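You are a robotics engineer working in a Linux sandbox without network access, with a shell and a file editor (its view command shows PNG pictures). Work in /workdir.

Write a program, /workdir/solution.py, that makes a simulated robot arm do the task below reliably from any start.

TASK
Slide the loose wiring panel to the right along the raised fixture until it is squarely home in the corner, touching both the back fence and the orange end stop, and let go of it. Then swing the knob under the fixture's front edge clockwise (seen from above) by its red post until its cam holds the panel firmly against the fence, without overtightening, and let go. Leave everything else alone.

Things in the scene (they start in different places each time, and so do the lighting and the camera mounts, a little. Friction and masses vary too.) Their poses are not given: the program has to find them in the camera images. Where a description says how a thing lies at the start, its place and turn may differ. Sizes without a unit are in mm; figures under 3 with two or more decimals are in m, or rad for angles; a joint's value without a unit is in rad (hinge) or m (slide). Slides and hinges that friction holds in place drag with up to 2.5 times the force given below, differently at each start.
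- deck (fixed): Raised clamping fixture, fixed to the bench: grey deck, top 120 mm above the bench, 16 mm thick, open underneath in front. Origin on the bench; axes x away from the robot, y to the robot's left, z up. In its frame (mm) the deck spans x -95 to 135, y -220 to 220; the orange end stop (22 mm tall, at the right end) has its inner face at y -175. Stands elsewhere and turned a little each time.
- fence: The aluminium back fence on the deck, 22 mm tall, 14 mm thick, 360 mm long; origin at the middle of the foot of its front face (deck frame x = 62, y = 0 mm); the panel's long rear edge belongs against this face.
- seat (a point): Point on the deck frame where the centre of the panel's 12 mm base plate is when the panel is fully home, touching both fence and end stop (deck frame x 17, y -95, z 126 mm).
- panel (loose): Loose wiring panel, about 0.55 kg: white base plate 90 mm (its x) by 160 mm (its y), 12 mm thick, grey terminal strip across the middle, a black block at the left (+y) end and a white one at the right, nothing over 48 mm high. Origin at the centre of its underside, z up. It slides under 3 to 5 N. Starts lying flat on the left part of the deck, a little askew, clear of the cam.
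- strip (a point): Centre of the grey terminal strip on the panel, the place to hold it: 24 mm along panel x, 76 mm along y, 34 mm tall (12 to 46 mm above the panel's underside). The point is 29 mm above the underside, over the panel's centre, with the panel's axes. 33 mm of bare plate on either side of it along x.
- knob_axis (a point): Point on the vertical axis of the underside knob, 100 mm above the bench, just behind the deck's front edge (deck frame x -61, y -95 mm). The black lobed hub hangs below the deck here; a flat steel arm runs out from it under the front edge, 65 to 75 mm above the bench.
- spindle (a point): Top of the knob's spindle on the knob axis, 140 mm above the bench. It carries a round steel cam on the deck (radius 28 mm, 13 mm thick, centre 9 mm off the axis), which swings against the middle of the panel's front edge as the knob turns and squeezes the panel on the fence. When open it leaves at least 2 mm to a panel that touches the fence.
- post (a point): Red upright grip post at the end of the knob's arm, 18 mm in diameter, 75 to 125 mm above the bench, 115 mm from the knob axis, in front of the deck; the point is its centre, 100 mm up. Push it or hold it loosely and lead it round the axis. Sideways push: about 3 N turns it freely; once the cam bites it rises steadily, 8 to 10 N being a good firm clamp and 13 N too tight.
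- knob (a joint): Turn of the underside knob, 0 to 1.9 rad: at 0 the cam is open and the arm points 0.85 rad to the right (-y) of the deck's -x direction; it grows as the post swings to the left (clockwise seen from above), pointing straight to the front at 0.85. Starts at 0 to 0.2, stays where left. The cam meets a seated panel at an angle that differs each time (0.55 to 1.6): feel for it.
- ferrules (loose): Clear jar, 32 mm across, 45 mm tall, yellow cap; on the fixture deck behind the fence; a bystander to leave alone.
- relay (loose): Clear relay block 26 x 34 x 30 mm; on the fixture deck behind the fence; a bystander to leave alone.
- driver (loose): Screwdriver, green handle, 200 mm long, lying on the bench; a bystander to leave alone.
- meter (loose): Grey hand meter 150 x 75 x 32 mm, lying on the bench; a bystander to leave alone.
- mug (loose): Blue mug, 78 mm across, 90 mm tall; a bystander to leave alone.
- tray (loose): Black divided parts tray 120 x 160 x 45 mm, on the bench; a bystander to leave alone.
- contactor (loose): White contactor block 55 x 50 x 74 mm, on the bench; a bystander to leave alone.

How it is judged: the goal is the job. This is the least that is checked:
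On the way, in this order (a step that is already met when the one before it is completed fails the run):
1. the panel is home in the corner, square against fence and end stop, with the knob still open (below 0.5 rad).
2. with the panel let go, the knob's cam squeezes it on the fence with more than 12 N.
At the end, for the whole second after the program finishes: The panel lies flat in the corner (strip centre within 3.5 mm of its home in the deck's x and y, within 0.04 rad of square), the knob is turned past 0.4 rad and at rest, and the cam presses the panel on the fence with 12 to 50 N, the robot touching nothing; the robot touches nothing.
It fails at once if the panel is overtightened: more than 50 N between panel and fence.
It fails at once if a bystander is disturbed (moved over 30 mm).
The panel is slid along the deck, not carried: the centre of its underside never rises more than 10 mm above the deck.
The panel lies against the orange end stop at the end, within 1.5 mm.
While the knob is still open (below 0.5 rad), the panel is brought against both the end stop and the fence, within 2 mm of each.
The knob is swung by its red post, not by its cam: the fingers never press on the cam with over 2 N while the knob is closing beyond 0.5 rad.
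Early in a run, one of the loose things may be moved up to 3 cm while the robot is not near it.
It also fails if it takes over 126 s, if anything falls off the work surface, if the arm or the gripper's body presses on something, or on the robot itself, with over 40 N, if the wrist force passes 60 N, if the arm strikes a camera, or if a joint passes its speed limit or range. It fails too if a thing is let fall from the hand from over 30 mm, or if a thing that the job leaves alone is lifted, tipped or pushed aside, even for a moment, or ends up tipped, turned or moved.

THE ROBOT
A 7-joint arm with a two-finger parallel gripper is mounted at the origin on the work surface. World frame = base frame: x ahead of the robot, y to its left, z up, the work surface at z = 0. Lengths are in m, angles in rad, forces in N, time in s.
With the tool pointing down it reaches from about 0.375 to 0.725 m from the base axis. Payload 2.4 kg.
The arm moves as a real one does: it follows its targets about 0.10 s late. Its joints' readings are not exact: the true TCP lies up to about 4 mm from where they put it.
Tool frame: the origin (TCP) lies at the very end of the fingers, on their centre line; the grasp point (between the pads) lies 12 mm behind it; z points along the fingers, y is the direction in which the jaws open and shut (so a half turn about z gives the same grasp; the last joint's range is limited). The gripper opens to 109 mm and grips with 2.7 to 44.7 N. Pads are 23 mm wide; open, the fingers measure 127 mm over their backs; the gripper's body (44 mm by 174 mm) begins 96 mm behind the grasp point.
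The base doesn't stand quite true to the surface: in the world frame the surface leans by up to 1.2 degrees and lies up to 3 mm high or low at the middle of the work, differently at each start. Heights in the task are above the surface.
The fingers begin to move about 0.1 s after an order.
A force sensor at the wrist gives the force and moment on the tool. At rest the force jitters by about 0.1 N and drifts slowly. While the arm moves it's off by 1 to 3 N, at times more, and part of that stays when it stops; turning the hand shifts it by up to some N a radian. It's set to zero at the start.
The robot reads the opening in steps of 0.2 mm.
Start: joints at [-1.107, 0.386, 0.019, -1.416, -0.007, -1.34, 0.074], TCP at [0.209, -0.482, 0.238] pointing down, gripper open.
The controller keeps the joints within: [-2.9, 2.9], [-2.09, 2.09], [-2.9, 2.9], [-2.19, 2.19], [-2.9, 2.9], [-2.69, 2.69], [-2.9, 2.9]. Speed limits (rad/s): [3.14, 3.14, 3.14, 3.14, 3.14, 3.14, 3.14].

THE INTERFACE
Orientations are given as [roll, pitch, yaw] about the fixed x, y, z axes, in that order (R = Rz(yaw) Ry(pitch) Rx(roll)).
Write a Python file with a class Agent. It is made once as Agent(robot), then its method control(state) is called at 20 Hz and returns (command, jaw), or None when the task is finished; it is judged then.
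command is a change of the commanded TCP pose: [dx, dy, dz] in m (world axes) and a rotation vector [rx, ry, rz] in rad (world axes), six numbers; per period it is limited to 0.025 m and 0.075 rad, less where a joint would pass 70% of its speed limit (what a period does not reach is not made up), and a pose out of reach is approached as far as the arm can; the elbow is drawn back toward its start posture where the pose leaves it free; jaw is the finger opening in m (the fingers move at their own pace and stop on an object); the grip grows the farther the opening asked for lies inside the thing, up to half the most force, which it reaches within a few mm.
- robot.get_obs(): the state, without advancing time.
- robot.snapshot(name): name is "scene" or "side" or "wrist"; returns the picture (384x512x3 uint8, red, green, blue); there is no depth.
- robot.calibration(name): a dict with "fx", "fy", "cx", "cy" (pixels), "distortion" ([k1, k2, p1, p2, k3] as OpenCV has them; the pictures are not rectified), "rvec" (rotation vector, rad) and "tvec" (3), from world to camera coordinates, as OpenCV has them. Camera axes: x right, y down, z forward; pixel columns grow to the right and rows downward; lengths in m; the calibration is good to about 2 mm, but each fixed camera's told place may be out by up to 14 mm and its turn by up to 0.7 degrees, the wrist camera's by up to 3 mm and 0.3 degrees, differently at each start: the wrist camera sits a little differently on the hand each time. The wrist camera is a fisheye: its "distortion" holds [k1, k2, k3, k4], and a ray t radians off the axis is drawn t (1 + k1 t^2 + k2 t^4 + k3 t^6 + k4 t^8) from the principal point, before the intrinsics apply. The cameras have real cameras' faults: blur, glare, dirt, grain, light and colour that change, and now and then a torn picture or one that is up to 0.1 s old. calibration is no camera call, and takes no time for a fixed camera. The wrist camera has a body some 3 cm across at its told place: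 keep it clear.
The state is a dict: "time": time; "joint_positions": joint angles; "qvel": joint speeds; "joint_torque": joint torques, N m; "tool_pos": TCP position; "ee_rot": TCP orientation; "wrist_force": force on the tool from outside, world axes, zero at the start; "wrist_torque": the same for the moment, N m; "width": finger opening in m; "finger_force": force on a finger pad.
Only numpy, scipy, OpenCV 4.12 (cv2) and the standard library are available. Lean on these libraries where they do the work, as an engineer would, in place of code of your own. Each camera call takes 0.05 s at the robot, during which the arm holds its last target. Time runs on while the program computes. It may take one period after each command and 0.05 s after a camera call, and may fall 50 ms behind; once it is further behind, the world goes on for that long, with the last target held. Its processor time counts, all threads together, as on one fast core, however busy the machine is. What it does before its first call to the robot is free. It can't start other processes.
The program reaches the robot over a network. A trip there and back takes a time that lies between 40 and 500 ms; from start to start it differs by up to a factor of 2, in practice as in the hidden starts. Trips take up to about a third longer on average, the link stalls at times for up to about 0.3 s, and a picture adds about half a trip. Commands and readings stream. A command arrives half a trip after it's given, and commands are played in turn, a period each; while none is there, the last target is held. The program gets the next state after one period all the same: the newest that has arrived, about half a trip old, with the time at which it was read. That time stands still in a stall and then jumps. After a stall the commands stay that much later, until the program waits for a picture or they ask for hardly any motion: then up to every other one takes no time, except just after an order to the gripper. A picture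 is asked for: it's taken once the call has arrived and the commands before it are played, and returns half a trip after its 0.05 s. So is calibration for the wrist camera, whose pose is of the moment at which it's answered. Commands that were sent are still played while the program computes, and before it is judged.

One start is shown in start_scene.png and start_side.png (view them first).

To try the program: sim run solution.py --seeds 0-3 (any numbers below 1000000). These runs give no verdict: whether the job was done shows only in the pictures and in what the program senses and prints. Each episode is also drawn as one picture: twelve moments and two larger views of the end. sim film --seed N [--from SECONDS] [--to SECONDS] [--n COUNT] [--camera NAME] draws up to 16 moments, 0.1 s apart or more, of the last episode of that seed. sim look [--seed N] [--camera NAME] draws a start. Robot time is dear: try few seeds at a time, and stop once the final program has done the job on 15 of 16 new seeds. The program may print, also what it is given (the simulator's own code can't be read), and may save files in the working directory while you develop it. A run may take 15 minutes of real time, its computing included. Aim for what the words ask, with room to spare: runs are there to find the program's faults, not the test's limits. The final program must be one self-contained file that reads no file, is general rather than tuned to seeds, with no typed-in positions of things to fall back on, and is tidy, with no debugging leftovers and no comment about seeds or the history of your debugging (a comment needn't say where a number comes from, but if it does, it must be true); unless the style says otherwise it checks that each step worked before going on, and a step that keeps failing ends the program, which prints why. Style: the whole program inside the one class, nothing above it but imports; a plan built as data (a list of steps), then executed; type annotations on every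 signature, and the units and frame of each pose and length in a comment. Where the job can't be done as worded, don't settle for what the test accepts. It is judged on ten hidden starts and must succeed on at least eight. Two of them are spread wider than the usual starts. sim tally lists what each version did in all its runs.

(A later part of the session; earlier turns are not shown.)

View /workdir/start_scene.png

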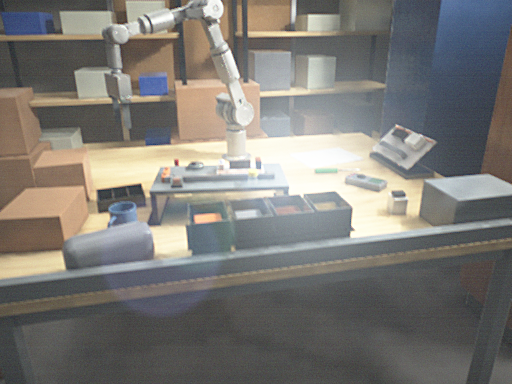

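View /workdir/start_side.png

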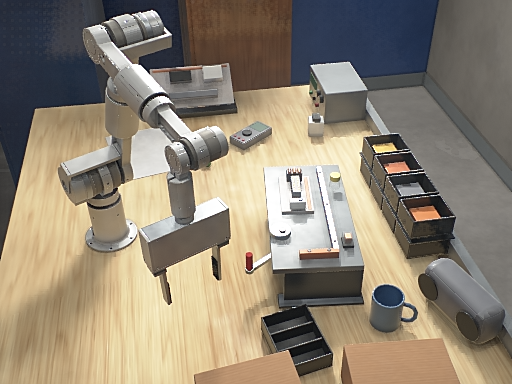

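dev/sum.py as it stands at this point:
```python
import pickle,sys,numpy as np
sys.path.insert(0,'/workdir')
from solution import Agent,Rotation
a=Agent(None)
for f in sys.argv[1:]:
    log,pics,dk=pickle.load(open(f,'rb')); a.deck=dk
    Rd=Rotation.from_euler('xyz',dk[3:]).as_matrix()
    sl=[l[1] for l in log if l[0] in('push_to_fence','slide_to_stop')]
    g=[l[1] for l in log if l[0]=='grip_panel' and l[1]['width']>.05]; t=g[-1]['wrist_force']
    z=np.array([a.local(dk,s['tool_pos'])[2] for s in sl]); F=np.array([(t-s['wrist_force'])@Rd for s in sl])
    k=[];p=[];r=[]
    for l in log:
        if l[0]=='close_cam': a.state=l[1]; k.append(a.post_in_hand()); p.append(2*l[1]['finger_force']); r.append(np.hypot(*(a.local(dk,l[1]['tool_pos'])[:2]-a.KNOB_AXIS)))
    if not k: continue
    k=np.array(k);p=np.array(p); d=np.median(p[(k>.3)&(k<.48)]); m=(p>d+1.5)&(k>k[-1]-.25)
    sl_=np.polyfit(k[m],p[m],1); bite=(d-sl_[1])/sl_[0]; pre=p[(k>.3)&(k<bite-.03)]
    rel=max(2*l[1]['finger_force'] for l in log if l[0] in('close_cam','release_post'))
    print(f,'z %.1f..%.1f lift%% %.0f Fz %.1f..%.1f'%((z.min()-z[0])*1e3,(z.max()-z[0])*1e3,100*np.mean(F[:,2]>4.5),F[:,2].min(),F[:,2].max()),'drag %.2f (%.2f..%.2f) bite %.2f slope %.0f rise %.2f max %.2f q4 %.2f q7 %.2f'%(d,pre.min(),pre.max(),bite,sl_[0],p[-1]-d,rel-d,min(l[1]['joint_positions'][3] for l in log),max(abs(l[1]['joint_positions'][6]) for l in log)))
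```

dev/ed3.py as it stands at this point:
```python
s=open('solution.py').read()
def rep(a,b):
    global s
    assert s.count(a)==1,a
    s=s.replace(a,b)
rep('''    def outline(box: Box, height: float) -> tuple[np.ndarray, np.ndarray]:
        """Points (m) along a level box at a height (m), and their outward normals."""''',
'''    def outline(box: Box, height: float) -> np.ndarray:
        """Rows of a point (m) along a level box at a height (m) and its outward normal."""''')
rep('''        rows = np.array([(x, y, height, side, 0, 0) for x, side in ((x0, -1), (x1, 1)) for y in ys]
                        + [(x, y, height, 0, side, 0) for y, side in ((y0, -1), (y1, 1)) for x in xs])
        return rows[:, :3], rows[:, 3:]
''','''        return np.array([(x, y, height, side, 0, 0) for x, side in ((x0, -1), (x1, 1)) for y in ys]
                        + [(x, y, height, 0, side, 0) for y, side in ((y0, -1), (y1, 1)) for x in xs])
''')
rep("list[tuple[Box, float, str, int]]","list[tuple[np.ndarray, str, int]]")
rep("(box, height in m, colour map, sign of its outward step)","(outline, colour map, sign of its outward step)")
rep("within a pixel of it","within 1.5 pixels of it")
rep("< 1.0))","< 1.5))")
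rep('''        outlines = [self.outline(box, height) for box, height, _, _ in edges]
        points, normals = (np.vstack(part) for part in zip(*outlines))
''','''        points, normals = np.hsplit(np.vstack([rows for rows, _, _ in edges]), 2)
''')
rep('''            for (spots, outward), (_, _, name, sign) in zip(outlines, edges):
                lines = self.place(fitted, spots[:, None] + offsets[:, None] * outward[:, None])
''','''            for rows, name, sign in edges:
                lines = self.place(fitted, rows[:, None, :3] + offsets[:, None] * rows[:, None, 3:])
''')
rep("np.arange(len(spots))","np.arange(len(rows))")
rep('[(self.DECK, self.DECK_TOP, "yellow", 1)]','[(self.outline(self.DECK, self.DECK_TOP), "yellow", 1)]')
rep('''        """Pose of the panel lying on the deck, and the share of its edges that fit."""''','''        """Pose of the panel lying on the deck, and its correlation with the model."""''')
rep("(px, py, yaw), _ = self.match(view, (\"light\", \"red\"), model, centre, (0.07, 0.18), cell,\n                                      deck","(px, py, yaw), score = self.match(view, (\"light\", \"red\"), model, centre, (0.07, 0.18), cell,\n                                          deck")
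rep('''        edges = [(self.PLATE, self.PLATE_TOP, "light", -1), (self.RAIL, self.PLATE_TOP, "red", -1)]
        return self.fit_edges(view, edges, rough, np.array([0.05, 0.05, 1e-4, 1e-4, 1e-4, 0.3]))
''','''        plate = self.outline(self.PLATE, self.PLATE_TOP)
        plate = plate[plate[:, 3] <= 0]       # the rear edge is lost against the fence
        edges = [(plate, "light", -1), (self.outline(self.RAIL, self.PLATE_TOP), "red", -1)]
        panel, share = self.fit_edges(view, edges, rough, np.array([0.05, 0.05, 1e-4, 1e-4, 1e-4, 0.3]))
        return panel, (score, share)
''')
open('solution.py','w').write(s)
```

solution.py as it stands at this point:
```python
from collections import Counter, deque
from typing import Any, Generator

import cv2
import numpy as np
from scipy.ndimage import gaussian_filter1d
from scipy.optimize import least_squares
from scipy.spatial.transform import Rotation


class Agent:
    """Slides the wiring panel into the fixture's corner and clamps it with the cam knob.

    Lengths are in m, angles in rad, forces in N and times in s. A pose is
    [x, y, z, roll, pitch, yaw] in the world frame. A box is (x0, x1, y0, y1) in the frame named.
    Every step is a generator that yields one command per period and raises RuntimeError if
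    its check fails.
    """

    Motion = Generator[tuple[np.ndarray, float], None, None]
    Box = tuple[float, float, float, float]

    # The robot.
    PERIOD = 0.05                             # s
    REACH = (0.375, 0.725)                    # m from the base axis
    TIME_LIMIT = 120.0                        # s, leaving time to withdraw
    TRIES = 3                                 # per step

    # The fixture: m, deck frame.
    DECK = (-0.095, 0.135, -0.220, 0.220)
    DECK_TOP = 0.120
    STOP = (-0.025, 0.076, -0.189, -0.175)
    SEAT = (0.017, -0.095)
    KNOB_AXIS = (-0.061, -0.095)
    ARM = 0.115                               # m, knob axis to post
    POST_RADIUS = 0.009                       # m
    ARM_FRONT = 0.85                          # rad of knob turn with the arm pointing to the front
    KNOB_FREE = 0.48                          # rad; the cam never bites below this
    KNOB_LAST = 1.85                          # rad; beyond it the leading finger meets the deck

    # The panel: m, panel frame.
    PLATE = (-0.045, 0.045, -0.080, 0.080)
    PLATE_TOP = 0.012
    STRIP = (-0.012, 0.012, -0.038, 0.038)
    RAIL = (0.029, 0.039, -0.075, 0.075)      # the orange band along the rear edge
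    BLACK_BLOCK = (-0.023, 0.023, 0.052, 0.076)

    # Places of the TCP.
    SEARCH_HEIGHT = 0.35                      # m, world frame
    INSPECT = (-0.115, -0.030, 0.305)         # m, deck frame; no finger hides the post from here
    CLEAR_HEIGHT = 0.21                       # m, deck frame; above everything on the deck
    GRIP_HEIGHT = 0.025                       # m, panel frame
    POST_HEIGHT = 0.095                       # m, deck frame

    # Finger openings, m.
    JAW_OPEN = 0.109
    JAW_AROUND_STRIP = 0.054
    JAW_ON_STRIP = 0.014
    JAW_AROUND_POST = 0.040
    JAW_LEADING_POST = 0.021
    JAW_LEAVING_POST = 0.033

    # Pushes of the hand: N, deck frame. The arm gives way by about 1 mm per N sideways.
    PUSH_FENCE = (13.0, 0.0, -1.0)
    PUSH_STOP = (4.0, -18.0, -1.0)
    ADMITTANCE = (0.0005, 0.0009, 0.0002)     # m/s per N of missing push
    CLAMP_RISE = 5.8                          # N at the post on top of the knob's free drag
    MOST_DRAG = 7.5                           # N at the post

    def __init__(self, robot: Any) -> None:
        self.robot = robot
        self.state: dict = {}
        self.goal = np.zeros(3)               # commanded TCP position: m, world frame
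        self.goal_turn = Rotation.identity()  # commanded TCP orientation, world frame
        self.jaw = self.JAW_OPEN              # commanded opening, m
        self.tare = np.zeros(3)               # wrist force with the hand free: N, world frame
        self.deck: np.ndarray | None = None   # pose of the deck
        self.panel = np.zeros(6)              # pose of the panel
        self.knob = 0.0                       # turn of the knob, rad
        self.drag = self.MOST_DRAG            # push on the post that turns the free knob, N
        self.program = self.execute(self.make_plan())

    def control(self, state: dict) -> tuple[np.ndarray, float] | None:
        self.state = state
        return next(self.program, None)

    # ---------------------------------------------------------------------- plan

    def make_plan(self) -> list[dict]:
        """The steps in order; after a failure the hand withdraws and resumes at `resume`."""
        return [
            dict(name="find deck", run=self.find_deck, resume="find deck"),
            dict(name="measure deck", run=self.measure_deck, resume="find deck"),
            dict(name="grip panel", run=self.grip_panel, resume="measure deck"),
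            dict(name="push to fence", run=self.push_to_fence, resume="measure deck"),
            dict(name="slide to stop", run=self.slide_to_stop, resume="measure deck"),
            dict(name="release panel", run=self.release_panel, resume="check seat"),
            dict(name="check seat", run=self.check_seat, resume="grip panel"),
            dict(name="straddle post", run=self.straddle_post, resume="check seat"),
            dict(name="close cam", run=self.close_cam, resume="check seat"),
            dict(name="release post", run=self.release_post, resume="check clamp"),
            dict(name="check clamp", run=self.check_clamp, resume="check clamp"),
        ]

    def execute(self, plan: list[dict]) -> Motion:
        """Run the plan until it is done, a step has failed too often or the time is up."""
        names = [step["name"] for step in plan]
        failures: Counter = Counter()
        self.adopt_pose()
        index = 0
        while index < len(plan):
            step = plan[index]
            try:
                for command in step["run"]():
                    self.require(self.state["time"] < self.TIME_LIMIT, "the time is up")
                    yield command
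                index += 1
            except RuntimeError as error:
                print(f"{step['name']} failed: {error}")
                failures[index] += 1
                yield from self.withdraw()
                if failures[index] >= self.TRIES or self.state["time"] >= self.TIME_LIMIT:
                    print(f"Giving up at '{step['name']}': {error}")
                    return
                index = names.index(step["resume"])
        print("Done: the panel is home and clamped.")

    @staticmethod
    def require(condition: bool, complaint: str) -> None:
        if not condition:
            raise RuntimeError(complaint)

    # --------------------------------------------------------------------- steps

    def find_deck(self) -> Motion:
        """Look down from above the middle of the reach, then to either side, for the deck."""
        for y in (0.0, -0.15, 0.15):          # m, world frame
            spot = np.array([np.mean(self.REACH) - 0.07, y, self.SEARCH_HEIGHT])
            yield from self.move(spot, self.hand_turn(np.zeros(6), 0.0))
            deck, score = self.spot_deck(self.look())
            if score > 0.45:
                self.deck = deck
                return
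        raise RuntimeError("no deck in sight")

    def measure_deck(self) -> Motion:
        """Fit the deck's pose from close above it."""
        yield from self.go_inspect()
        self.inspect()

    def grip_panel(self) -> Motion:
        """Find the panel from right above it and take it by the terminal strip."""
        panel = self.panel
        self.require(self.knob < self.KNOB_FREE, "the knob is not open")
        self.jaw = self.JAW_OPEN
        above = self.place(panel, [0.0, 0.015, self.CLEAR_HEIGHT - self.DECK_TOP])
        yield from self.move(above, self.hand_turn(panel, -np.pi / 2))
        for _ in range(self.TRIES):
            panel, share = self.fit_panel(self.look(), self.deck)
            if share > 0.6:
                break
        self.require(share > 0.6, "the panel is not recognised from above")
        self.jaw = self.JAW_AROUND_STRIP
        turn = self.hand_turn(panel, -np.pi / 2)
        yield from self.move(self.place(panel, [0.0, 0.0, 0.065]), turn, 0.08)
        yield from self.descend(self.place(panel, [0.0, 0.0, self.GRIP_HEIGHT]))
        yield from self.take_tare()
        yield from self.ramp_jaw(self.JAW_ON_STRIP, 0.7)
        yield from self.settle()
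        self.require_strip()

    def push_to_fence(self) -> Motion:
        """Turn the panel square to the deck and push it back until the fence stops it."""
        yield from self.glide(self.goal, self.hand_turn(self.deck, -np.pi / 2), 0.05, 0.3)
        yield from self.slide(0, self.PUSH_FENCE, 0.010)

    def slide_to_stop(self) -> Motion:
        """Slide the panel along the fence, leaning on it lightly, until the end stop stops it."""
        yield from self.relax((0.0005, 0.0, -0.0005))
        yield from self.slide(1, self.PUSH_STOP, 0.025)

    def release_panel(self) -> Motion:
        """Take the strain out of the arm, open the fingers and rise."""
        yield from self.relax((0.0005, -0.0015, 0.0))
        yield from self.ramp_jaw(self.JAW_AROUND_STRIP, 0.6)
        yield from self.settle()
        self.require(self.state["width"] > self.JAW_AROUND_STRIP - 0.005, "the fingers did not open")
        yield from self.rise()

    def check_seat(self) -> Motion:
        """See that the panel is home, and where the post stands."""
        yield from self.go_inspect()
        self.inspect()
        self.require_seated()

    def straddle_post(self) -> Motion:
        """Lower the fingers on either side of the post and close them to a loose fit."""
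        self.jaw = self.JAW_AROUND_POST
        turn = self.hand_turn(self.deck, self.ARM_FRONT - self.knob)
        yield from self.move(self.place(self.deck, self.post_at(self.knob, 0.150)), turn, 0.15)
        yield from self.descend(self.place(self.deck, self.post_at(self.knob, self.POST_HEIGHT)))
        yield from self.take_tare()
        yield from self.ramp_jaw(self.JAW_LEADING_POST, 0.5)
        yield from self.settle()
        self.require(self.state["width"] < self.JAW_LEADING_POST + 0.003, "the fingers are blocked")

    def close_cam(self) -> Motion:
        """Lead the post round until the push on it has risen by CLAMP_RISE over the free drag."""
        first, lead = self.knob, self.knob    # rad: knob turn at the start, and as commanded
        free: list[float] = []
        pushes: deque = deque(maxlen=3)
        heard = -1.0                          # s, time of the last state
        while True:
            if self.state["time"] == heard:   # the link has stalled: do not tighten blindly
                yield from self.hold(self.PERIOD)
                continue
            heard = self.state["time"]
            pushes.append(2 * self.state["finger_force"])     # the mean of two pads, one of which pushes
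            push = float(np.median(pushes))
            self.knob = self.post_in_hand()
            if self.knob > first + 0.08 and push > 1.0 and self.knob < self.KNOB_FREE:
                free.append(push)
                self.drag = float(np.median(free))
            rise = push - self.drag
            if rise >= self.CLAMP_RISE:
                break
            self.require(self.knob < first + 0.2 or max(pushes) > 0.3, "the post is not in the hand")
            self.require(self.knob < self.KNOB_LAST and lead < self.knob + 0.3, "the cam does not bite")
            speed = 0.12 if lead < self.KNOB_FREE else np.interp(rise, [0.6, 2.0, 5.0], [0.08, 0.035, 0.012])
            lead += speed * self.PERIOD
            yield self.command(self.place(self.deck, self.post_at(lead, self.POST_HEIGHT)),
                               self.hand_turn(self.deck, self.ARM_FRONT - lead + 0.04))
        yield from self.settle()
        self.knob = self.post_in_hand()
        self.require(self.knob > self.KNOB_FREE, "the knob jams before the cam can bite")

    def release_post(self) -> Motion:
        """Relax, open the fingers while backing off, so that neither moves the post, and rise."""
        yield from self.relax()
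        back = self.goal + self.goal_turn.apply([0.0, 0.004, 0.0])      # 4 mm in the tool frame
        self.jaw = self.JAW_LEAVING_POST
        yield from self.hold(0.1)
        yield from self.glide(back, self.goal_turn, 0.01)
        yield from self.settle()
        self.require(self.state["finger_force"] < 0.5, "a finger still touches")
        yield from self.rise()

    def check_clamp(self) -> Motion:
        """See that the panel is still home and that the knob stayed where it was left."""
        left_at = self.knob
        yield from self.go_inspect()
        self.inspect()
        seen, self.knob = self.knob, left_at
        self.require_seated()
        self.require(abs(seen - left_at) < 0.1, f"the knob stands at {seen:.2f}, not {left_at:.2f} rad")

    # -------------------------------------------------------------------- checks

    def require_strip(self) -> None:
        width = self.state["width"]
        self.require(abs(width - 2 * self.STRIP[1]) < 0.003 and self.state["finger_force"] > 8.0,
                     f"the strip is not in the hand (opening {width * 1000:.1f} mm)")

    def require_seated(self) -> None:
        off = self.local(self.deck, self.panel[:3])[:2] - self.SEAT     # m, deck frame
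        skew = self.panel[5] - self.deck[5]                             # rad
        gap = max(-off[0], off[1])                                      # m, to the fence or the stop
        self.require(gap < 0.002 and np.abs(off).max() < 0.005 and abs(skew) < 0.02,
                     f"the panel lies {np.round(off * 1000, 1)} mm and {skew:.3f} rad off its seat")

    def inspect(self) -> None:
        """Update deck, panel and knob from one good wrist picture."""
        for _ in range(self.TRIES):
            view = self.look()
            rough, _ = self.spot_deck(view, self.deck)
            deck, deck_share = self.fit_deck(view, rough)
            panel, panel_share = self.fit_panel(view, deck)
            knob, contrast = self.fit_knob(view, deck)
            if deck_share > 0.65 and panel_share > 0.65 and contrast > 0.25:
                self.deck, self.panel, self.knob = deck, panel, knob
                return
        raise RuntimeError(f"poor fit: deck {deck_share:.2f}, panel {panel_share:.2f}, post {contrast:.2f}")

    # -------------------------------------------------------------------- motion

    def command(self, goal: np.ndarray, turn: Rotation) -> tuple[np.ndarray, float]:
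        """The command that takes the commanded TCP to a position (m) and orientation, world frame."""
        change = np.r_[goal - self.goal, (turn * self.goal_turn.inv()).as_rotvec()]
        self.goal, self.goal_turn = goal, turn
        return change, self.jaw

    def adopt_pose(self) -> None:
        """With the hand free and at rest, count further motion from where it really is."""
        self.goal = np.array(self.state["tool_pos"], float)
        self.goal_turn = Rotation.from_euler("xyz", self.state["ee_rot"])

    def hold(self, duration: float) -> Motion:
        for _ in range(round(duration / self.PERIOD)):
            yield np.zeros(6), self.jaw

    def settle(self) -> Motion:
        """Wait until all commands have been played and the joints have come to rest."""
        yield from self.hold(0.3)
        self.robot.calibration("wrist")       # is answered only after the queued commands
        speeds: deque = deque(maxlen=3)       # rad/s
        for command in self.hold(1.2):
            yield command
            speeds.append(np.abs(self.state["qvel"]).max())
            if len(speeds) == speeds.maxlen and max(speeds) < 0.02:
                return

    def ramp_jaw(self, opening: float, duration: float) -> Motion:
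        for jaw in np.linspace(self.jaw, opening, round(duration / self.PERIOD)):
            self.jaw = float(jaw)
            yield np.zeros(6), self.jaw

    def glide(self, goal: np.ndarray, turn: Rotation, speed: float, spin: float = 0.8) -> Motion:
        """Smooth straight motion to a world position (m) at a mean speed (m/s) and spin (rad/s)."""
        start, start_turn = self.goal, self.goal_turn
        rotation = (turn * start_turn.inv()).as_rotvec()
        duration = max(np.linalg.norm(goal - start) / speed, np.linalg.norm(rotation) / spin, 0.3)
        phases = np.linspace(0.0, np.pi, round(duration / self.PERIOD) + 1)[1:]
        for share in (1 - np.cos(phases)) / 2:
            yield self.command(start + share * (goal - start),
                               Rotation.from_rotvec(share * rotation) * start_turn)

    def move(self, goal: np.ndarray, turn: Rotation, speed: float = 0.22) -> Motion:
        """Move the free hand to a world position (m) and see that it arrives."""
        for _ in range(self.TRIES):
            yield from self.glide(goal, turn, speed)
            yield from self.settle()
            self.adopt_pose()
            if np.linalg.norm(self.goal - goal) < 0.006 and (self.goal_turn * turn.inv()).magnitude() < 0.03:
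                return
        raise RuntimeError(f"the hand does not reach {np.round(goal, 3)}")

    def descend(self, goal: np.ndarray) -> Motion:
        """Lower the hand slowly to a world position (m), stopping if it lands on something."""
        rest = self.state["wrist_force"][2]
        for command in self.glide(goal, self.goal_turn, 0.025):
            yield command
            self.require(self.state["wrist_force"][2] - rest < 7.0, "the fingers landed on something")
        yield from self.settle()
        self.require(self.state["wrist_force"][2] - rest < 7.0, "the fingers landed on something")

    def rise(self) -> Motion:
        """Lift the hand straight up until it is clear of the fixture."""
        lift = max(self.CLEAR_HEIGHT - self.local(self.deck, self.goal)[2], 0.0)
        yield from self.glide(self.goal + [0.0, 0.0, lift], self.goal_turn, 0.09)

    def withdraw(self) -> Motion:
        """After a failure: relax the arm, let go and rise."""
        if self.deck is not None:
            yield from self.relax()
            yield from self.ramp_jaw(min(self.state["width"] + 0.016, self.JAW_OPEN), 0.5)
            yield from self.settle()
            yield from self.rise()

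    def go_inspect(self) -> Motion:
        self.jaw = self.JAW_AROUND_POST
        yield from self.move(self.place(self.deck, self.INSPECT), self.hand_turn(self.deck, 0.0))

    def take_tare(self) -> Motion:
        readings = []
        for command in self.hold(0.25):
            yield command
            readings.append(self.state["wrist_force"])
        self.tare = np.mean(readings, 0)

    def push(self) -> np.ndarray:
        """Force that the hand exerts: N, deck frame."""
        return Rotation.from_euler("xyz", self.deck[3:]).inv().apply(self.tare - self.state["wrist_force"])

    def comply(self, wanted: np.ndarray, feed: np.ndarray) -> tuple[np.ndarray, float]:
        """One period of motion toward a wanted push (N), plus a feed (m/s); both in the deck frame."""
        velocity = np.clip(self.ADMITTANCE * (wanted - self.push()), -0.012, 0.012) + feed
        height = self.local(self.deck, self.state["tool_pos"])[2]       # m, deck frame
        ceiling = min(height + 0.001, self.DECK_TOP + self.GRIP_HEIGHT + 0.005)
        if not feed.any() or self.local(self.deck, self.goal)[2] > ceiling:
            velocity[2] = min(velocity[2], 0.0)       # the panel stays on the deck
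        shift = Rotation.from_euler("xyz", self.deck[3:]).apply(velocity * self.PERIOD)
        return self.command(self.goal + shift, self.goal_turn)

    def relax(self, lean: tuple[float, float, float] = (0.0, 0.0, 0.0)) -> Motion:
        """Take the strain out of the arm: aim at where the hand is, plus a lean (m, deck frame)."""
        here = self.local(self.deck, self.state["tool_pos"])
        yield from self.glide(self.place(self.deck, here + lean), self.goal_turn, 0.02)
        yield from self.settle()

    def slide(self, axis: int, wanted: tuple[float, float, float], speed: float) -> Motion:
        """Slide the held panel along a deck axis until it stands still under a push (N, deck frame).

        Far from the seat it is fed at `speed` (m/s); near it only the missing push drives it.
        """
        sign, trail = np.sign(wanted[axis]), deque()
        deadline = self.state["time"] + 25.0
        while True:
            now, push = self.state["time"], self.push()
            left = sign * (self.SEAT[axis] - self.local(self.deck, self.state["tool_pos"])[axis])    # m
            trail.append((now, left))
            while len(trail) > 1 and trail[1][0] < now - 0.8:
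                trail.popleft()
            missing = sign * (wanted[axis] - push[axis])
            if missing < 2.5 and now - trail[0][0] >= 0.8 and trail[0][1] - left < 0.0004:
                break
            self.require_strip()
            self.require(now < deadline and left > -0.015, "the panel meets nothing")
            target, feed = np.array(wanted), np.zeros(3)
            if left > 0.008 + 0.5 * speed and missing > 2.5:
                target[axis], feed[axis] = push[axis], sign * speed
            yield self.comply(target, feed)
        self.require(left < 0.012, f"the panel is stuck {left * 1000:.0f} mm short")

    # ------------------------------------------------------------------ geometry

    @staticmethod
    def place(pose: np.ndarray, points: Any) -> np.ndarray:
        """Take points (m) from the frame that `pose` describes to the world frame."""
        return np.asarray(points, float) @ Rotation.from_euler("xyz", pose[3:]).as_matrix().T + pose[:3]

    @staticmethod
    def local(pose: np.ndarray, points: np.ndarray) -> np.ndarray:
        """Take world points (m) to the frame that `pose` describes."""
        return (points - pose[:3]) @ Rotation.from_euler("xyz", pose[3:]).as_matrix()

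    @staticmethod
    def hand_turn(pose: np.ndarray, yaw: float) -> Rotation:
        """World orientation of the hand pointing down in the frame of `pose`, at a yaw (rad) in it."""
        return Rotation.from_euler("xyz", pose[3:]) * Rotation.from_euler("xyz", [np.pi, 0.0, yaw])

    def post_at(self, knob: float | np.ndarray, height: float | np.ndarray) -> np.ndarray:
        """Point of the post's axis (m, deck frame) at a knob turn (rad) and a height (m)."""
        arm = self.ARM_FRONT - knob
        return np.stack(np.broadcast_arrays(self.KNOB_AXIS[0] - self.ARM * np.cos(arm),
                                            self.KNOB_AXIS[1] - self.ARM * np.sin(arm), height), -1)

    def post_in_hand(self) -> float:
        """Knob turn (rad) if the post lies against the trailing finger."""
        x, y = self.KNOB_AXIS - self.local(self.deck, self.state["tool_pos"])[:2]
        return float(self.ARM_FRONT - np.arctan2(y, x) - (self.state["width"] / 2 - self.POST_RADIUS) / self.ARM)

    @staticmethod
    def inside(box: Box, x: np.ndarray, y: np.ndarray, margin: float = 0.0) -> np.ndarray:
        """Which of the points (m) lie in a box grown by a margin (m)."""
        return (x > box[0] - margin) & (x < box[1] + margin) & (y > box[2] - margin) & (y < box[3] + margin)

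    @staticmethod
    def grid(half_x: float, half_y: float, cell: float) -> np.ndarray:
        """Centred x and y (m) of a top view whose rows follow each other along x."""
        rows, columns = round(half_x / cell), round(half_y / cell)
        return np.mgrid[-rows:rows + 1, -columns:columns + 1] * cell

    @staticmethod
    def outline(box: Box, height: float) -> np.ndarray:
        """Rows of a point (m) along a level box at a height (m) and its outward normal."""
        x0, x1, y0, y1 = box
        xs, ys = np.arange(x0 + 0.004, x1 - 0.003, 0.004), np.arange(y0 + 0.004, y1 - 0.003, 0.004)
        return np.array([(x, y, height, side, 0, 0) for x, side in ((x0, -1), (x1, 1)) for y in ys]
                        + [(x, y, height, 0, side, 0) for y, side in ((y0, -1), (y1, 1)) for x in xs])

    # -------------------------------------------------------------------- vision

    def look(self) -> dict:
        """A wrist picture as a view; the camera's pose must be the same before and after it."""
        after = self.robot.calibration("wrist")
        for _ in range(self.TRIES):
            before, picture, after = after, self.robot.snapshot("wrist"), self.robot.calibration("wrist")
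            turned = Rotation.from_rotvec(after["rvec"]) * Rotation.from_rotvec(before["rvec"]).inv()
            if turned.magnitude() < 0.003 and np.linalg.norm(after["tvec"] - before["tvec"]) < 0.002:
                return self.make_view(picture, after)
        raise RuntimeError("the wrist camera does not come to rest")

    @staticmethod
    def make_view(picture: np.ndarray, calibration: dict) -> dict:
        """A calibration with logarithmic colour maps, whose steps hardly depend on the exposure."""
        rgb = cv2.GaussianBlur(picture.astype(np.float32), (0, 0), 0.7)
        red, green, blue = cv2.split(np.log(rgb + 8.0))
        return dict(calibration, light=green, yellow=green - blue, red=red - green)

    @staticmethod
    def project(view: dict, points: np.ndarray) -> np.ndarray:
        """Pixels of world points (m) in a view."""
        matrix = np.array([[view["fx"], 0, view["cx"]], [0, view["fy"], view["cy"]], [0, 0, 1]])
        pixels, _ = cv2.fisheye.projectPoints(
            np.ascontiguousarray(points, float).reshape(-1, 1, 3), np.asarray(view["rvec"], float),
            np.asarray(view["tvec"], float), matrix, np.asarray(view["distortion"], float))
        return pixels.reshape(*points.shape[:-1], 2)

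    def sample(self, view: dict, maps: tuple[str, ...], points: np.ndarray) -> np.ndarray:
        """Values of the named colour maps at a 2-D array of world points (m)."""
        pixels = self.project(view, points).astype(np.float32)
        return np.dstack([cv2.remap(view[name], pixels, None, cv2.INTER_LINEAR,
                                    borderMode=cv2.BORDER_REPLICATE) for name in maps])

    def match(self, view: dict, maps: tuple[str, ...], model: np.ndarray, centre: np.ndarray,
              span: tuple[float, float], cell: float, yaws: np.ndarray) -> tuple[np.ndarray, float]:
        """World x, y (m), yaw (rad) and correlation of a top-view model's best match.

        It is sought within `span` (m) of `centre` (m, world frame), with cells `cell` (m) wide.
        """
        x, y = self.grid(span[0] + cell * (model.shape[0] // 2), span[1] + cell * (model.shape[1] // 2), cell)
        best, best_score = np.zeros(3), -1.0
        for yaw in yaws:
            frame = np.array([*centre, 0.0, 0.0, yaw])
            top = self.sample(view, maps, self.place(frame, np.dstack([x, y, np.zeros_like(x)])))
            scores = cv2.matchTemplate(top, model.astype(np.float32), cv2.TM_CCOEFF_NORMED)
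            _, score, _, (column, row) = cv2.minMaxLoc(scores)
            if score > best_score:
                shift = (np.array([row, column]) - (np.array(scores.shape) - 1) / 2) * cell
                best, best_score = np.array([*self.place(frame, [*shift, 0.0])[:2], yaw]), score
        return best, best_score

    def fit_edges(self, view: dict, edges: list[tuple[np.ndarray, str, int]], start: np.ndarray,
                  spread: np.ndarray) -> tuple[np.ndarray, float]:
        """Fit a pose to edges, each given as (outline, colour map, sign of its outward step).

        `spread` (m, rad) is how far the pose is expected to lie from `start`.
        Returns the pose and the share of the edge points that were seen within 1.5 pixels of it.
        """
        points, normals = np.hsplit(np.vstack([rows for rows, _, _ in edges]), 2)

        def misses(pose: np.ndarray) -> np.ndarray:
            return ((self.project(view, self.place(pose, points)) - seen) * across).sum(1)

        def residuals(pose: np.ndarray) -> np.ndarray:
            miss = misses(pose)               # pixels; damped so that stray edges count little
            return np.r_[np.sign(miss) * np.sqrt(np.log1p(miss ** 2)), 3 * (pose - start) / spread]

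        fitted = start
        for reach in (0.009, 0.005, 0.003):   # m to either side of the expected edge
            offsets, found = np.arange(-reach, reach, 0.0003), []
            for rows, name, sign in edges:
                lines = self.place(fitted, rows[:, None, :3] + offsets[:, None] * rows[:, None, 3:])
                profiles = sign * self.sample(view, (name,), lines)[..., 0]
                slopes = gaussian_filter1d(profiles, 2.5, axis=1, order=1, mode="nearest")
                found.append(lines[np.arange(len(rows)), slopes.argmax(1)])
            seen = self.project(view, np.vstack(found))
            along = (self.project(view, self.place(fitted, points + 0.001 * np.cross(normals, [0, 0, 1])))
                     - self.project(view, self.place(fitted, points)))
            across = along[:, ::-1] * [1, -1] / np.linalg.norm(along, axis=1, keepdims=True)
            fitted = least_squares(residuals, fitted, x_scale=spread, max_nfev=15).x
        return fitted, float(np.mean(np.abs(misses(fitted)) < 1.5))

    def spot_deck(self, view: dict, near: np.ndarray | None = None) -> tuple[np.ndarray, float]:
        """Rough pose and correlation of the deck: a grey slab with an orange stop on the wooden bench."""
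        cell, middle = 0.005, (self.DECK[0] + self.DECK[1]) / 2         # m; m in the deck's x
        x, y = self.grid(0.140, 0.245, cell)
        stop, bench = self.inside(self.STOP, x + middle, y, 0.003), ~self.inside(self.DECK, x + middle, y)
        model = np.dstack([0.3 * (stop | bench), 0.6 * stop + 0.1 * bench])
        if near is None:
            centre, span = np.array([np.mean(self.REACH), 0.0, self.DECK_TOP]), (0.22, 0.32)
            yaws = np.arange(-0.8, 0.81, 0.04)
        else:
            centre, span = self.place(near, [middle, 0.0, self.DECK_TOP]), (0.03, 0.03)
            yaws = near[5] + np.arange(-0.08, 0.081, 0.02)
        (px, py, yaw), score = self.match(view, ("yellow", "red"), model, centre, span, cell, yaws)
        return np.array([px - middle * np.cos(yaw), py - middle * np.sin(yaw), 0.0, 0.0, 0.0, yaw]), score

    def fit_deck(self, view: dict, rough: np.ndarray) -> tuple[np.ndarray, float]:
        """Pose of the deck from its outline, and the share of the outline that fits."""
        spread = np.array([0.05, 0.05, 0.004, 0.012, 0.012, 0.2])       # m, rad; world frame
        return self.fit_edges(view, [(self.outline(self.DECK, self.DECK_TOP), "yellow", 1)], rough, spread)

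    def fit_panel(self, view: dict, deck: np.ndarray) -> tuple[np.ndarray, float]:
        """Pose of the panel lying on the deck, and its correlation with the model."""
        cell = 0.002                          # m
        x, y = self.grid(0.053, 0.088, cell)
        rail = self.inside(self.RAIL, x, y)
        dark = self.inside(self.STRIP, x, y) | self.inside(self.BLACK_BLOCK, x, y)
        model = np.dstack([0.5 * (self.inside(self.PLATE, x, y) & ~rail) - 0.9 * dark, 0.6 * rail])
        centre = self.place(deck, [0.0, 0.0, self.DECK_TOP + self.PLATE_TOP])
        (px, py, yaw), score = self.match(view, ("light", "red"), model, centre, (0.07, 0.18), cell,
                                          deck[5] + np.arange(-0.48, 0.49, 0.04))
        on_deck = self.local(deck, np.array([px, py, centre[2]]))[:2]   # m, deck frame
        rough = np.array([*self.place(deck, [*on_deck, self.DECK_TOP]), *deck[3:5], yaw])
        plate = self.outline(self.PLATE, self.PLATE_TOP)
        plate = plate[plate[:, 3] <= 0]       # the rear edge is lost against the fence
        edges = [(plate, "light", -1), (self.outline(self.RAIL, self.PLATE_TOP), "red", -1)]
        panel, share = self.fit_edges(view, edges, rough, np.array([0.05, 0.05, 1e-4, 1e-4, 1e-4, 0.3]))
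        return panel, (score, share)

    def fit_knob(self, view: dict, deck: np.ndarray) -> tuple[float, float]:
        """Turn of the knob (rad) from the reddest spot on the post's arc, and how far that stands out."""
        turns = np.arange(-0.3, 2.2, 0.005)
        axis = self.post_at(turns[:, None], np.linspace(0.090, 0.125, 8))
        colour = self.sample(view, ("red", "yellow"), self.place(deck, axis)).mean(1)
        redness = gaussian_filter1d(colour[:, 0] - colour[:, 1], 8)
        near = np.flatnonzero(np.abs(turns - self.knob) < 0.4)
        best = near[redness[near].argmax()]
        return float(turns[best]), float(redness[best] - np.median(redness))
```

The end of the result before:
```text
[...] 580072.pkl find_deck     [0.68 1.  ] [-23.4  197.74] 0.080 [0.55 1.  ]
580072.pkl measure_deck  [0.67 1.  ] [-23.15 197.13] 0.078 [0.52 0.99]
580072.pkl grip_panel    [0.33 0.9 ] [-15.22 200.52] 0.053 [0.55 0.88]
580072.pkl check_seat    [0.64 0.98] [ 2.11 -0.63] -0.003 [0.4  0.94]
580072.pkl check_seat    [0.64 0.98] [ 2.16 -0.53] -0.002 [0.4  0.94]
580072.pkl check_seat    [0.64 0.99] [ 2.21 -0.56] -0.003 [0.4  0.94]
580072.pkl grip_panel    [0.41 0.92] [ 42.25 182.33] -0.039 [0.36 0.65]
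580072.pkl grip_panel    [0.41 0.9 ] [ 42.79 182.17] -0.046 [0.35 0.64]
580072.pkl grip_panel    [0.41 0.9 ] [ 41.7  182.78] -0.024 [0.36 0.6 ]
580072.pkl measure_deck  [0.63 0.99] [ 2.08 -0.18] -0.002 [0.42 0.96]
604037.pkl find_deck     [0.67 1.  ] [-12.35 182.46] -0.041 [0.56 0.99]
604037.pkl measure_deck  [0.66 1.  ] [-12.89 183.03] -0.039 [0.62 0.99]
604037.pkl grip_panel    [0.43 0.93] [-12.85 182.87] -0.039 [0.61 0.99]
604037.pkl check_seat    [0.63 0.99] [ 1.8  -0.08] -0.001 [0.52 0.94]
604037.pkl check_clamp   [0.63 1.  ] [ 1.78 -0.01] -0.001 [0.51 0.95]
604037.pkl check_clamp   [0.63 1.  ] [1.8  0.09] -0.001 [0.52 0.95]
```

```bash
cd /workdir; cat > dev/t8.py <<'E'
import pickle,sys,glob,numpy as np,cv2
sys.path.insert(0,'/workdir')
from solution import *
np.set_printoptions(precision=2,suppress=True,linewidth=200)
a=Agent(None)
items=[]
for f in sorted(glob.glob('dev/keep/*')):
  log,pics,dk0=pickle.load(open(f,'rb')); items+=[(c,im,dk0,t) for c,im,t in pics[:3]]
for f in sorted(glob.glob('dev/p1_*')):
  d=[x for x in pickle.load(open(f,'rb')) if x[0]=='wrist']; dk0,_=a.spot_deck(a.make_view(d[2][2],d[2][1])); items+=[(x[1],x[2],dk0,'p') for x in d[2:]]
for c,im,dk0,tag in items:
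    v=a.make_view(im,c); rough,s=a.spot_deck(v,dk0); dk,q=a.fit_deck(v,rough); pn,_=a.fit_panel(v,dk)
    pn,q=a.fit_edges(v,[(a.outline(a.PLATE,.012),'light',-1)],pn,np.array([0.05, 0.05, 1e-4, 1e-4, 1e-4, 0.3]))
    cam=a.local(pn,-Rotation.from_rotvec(c['rvec']).inv().apply(c['tvec']))
    x,y=np.meshgrid(np.arange(-.055,.055,.0001),np.arange(-.04,.04,.002))
    p=a.sample(v,('red','light'),a.place(pn,np.dstack([x,y,x*0+.012]))).mean(0); g=gaussian_filter1d(p,5,axis=0,order=1); X=x[0]*1e3
    def pk(g,lo,hi): m=(X>lo)&(X<hi); return X[m][g[m].argmax()]
    print(tag.ljust(13),'slope %.2f'%((.034-cam[0])/cam[2]),'rail red %.1f %.1f  light %.1f %.1f plate %.1f %.1f'%(pk(g[:,0],25,33),pk(-g[:,0],35,43),pk(-g[:,1],25,33),pk(g[:,1],35,43),pk(g[:,1],-50,-40),pk(-g[:,1],41,50)))
E
python3 dev/t8.py
```

```text
find_deck     slope 0.00 rail red 29.5 38.8  light 29.3 39.1 plate -45.9 45.8
measure_deck  slope 0.22 rail red 29.8 39.4  light 29.5 39.6 plate -45.9 46.1
grip_panel    slope 0.09 rail red 29.5 39.4  light 29.5 39.6 plate -46.0 45.8
find_deck     slope 0.08 rail red 29.6 39.0  light 29.7 39.3 plate -45.9 45.9
measure_deck  slope 0.16 rail red 29.6 39.1  light 29.5 39.3 plate -45.7 45.8
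grip_panel    slope 0.08 rail red 29.4 39.1  light 29.5 39.3 plate -45.7 45.7
find_deck     slope 0.16 rail red 29.5 39.0  light 29.0 39.1 plate -45.8 45.9
measure_deck  slope 0.23 rail red 29.5 39.2  light 29.1 39.3 plate -45.8 46.0
grip_panel    slope 0.10 rail red 29.4 39.2  light 29.2 39.2 plate -46.1 45.8
find_deck     slope 0.23 rail red 30.1 39.5  light 30.0 39.8 plate -46.0 46.3
measure_deck  slope 0.22 rail red 29.9 39.4  light 29.7 39.7 plate -45.8 45.9
grip_panel    slope 0.08 rail red 29.8 39.6  light 29.8 39.8 plate -46.2 45.9
p             slope 0.11 rail red 29.5 39.4  light 29.3 39.6 plate -46.1 46.0
p             slope 0.15 rail red 29.6 39.6  light 29.5 39.6 plate -45.8 45.8
p             slope 0.14 rail red 30.0 39.1  light 29.7 39.4 plate -45.8 46.1
p             slope 0.18 rail red 30.0 39.4  light 29.7 39.6 plate -45.8 46.1
p             slope 0.17 rail red 29.6 39.0  light 29.3 39.3 plate -45.8 45.8
p             slope 0.22 rail red 29.5 39.2  light 29.2 39.4 plate -45.6 45.8
```

```bash
cd /workdir; cat > dev/ed4.py <<'E'
s=open('solution.py').read()
def rep(a,b,n=1):
    global s
    assert s.count(a)==n,a
    s=s.replace(a,b)
rep("RAIL = (0.029, 0.039, -0.075, 0.075)      #","RAIL = (0.0295, 0.0395, -0.075, 0.075)    #")
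rep("and its correlation with the model.","and the share of its edges that fit.")
rep("(px, py, yaw), score = self.match(view, (\"light\", \"red\"), model, centre, (0.07, 0.18), cell,\n                                          deck","(px, py, yaw), _ = self.match(view, (\"light\", \"red\"), model, centre, (0.07, 0.18), cell,\n                                      deck")
rep('''        panel, share = self.fit_edges(view, edges, rough, np.array([0.05, 0.05, 1e-4, 1e-4, 1e-4, 0.3]))
        return panel, (score, share)
''','''        spread = np.array([0.05, 0.05, 1e-4, 1e-4, 1e-4, 0.3])          # m, rad; world frame
        return self.fit_edges(view, edges, rough, spread)
''')
rep('''    SEARCH_HEIGHT = 0.35                      # m, world frame
    INSPECT = (-0.115, -0.030, 0.305)         # m, deck frame; no finger hides the post from here
''','''    SEARCH = ((0.48, 0.0, 0.35), (0.53, -0.15, 0.35), (0.53, 0.15, 0.35))    # m, world frame
    INSPECT = ((-0.115, -0.03, 0.305), (-0.115, -0.09, 0.305), (-0.115, 0.03, 0.305))   # m, deck frame
    HOVER = ((0.0, 0.015, 0.09), (0.0, 0.05, 0.13), (-0.02, 0.0, 0.13))      # m, panel frame
''')
rep('''    POST_HEIGHT = 0.095                       # m, deck frame
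''','''    POST_HEIGHT = 0.095                       # m, deck frame
    POST_LEAN = 0.1                           # rad toward the knob axis; it spares the elbow's range
''')
rep('''    TRIES = 3                                 # per step
''','''    TRIES = 3                                 # per step
    GOOD_FIT = 0.75                           # share of a model's edge points that must be seen
''')
rep('''            dict(name="measure deck", run=self.measure_deck, resume="find deck"),''','''            dict(name="measure deck", run=self.inspect, resume="find deck"),''')
rep('run=self.check_seat, resume="grip panel"','run=self.check_seat, resume="measure deck"')
a=s.index("    def find_deck"); b=s.index("        self.jaw = self.JAW_AROUND_STRIP\n        turn")
s=s[:a]+'''    def find_deck(self) -> Motion:
        """Look down from above the middle of the reach, then to either side, for the deck."""
        for spot in self.SEARCH:
            yield from self.move(np.array(spot), self.hand_turn(np.zeros(6), 0.0))
            deck, score = self.spot_deck(self.look())
            if score > 0.45:
                self.deck = deck
                return
        raise RuntimeError("no deck in sight")

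    def inspect(self) -> Motion:
        """Measure deck, panel and knob in one picture, from places where no finger hides the post."""
        self.jaw = self.JAW_AROUND_POST
        for spot in self.INSPECT:
            yield from self.move(self.place(self.deck, spot), self.hand_turn(self.deck, 0.0))
            view = self.look()
            deck, deck_share = self.fit_deck(view, self.spot_deck(view, self.deck)[0])
            panel, panel_share = self.fit_panel(view, deck)
            knob, contrast = self.fit_knob(view, deck)
            if min(deck_share, panel_share) > self.GOOD_FIT and contrast > 0.25:
                self.deck, self.panel, self.knob = deck, panel, knob
                return
        raise RuntimeError(f"poor fit: deck {deck_share:.2f}, panel {panel_share:.2f}, post {contrast:.2f}")

    def grip_panel(self) -> Motion:
        """Find the panel again from right above it and take it by the terminal strip."""
        self.require(self.knob < self.KNOB_FREE, "the knob is not open")
        self.jaw = self.JAW_OPEN
        for spot in self.HOVER:
            yield from self.move(self.place(self.panel, spot), self.hand_turn(self.panel, -np.pi / 2))
            panel, share = self.fit_panel(self.look(), self.deck)
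            if share > self.GOOD_FIT:
                break
        else:
            raise RuntimeError("the panel is not recognised from above")
'''+s[b:]
rep('''        yield from self.move(self.place(panel, [0.0, 0.0, 0.065]), turn, 0.08)
''','''        yield from self.move(self.place(panel, [0.0, 0.0, self.ABOVE_STRIP]), turn, 0.08)
''')
rep("    GRIP_HEIGHT = 0.025                       # m, panel frame\n","    ABOVE_STRIP = 0.065                       # m, panel frame\n    GRIP_HEIGHT = 0.025                       # m, panel frame\n    ABOVE_POST = 0.150                        # m, deck frame\n")
rep("        yield from self.go_inspect()\n        self.inspect()\n","        yield from self.inspect()\n",2)
a=s.index("    def inspect(self) -> None"); b=s.index("    # -------------------------------------------------------------------- motion")
s=s[:a]+s[b:]
a=s.index("    def go_inspect"); b=s.index("    def take_tare")
s=s[:a]+s[b:]
rep('''        turn = self.hand_turn(self.deck, self.ARM_FRONT - self.knob)
        yield from self.move(self.place(self.deck, self.post_at(self.knob, 0.150)), turn, 0.15)
''','''        above = self.place(self.deck, self.post_at(self.knob, self.ABOVE_POST))
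        yield from self.move(above, self.post_turn(self.knob), 0.15)
''')
rep('''self.POST_HEIGHT)))
        yield from self.take_tare()
''','''self.POST_HEIGHT)))
''')
rep("self.hand_turn(self.deck, self.ARM_FRONT - lead + 0.04))","self.post_turn(lead - 0.04))   # the post trails the command by 0.04 rad")
rep('''    def post_in_hand(''','''    def post_turn(self, knob: float) -> Rotation:
        """World orientation of the hand with its pads square to the post's path at a knob turn (rad)."""
        return self.hand_turn(self.deck, self.ARM_FRONT - knob) * Rotation.from_euler("y", -self.POST_LEAN)

    def post_in_hand(''')
rep("abs(seen - left_at) < 0.1,","abs(seen - left_at) < 0.12,")
rep("if self.knob > first + 0.08 and push > 1.0 and self.knob < self.KNOB_FREE:","if first + 0.08 < self.knob < self.KNOB_FREE and push > 1.0:")
rep('''            speed = 0.12 if lead < self.KNOB_FREE else np.interp(rise, [0.6, 2.0, 5.0], [0.08, 0.035, 0.012])
            lead += speed * self.PERIOD
''','''            speed = np.interp(rise, [0.6, 2.0, 5.0], [0.08, 0.035, 0.012])      # rad/s, slower as it bites
            lead += (0.12 if lead < self.KNOB_FREE else speed) * self.PERIOD
''')
open('solution.py','w').write(s)
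w=open('dev/wrap.txt').read().replace("        super().inspect()","        yield from super().inspect()")
open('dev/wrap.txt','w').write(w)
E
python3 dev/ed4.py; python3 -c "
from solution import *
a=Agent(None); a.deck=np.zeros(6); print(a.post_turn(.85).as_matrix().round(2))"
rm dev/r_*; cat solution.py dev/wrap.txt > dev/run.py; sim run dev/run.py --seeds 7-10; python3 dev/sum.py $(ls -tr dev/r_*)
```

```text
[[ 1.   0.  -0.1]
 [-0.  -1.  -0. ]
 [-0.1  0.  -1. ]]
seed 7: ran (79.58 s, 1.12 s of it while the program computed)
  peaks (forces smoothed over 0.04 s; joint_speed as a share of its limit): {'wrist_N': 17.13, 'joint_speed': 0.44}
  printed:
      see deck [ 0.585  0.079 -0.     0.011  0.001 -0.105] panel [-23.5 197.1] 0.078 knob 0.050 q [0.68 0.67 1.   1.   0.87]
    22.7 push to fence tcp [ 19.7  98.9 144.1] push [10.9  1.1 -7.2]
    34.4 slide to stop tcp [ 17.8 -99.5 142.9] push [  4.1 -15.8  -2.2]
      see deck [ 0.585  0.079  0.     0.012  0.    -0.104] panel [ 1.8 -0.2] -0.003 knob 0.050 q [0.94 0.65 0.99 0.94 0.88]
    71.0 close cam tcp [-141.8  -14.1   95.9] knob 1.623 drag 4.87 push 11.07
      see deck [ 0.585  0.079  0.     0.013  0.001 -0.104] panel [ 1.8 -0.1] -0.004 knob 1.590 q [0.65 0.99 0.94 0.91]
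    76.7 check clamp tcp [-114.4  -29.9  306.1]
    Done: the panel is home and clamped.
    /workdir/dev/r_584079.pkl
seed 8: ran (67.69 s, 1.09 s of it while the program computed)
  peaks (forces smoothed over 0.04 s; joint_speed as a share of its limit): {'wrist_N': 20.58, 'joint_speed': 0.46}
  printed:
      see deck [ 0.515  0.036 -0.004 -0.002  0.011  0.119] panel [-15.5 168.2] -0.031 knob 0.090 q [0.71 0.68 0.99 0.99 0.54]
    22.7 push to fence tcp [ 18.9  71.7 144.3] push [10.8  0.3 -8.4]
    32.4 slide to stop tcp [ 17.5 -97.  144. ] push [  7.1 -15.5  -5.7]
      see deck [ 0.516  0.036 -0.004 -0.003  0.011  0.119] panel [0.4 0.6] -0.002 knob 0.090 q [0.9  0.66 0.99 0.9  0.53]
    60.2 close cam tcp [-175.6  -77.5   94.7] knob 0.988 drag 3.92 push 10.53
      see deck [ 0.516  0.036 -0.004 -0.003  0.011  0.119] panel [0.6 0.6] -0.003 knob 0.980 q [0.66 1.   0.92 0.56]
    65.0 check clamp tcp [-115.4  -29.1  304.6]
    Done: the panel is home and clamped.
    /workdir/dev/r_515035.pkl
seed 9: ran (68.84 s, 1.14 s of it while the program computed)
  peaks (forces smoothed over 0.04 s; joint_speed as a share of its limit): {'wrist_N': 21.45, 'joint_speed': 0.47}
  printed:
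      see deck [ 0.532  0.077 -0.005 -0.002  0.005  0.116] panel [-17.9 200.2] 0.097 knob 0.030 q [0.76 0.72 1.   0.97 0.64]
    23.0 push to fence tcp [ 17.6 105.3 144.2] push [11.   0.6 -8.1]
    34.4 slide to stop tcp [ 15.8 -94.8 144.7] push [  7.  -15.7  -8.4]
      see deck [ 0.532  0.078 -0.004 -0.002  0.005  0.117] panel [0.2 0.5] -0.000 knob 0.030 q [0.94 0.68 1.   0.95 0.66]
    60.6 close cam tcp [-176.9 -101.4   94.7] knob 0.782 drag 4.04 push 10.63
      see deck [ 0.532  0.078 -0.004 -0.002  0.004  0.117] panel [0.3 0.6] -0.000 knob 0.730 q [0.68 1.   0.97 0.5 ]
    65.8 check clamp tcp [-116.3  -28.9  305.4]
    Done: the panel is home and clamped.
    /workdir/dev/r_531077.pkl
seed 10: ran (75.63 s, 1.11 s of it while the program computed)
  peaks (forces smoothed over 0.04 s; joint_speed as a share of its limit): {'wrist_N': 17.16, 'joint_speed': 0.41}
  printed:
      see deck [ 0.632 -0.032 -0.005  0.005  0.011 -0.134] panel [-20.9 152.3] 0.079 knob 0.020 q [0.62 0.65 1.   0.96 0.72]
    22.6 push to fence tcp [ 19.8  53.8 144.8] push [11.6  0.4 -5.5]
    31.9 slide to stop tcp [ 16.7 -99.8 145.4] push [  5.4 -15.5  -1.6]
      see deck [ 0.632 -0.032 -0.005  0.005  0.011 -0.135] panel [-0.6 -1.1] 0.000 knob 0.020 q [0.92 0.6  0.99 0.94 0.69]
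    67.8 close cam tcp [-157.6  -37.    95.7] knob 1.377 drag 5.64 push 11.69
      see deck [ 0.633 -0.032 -0.006  0.006  0.011 -0.134] panel [ 0.5 -0.9] -0.001 knob 1.355 q [0.61 0.99 0.94 0.79]
    73.2 check clamp tcp [-116.   -30.4  306.2]
    Done: the panel is home and clamped.
    /workdir/dev/r_632031.pkl
seed 7 drawn, picture: /workdir/pics/film_18_7.png
seed 8 drawn, picture: /workdir/pics/film_18_8.png
seed 9 drawn, picture: /workdir/pics/film_18_9.png
seed 10 drawn, picture: /workdir/pics/film_18_10.png
4 run
dev/r_531077.pkl z -0.4..1.0 lift% 0 Fz -13.0..3.9 drag 4.09 (3.96..4.40) bite 0.70 slope 74 rise 6.54 max 6.54 q4 -1.99 q7 1.86
dev/r_515035.pkl z -0.4..1.1 lift% 18 Fz -9.9..7.1 drag 3.89 (3.70..4.25) bite 0.89 slope 69 rise 6.63 max 6.66 q4 -2.01 q7 1.77
dev/r_632031.pkl z -0.2..0.8 lift% 5 Fz -9.3..7.1 drag 5.61 (5.00..7.01) bite 1.30 slope 76 rise 6.07 max 6.13 q4 -1.74 q7 1.82
dev/r_584079.pkl z -0.6..1.7 lift% 6 Fz -10.3..7.1 drag 4.86 (4.58..5.21) bite 1.53 slope 66 rise 6.18 max 6.37 q4 -1.91 q7 2.04
```

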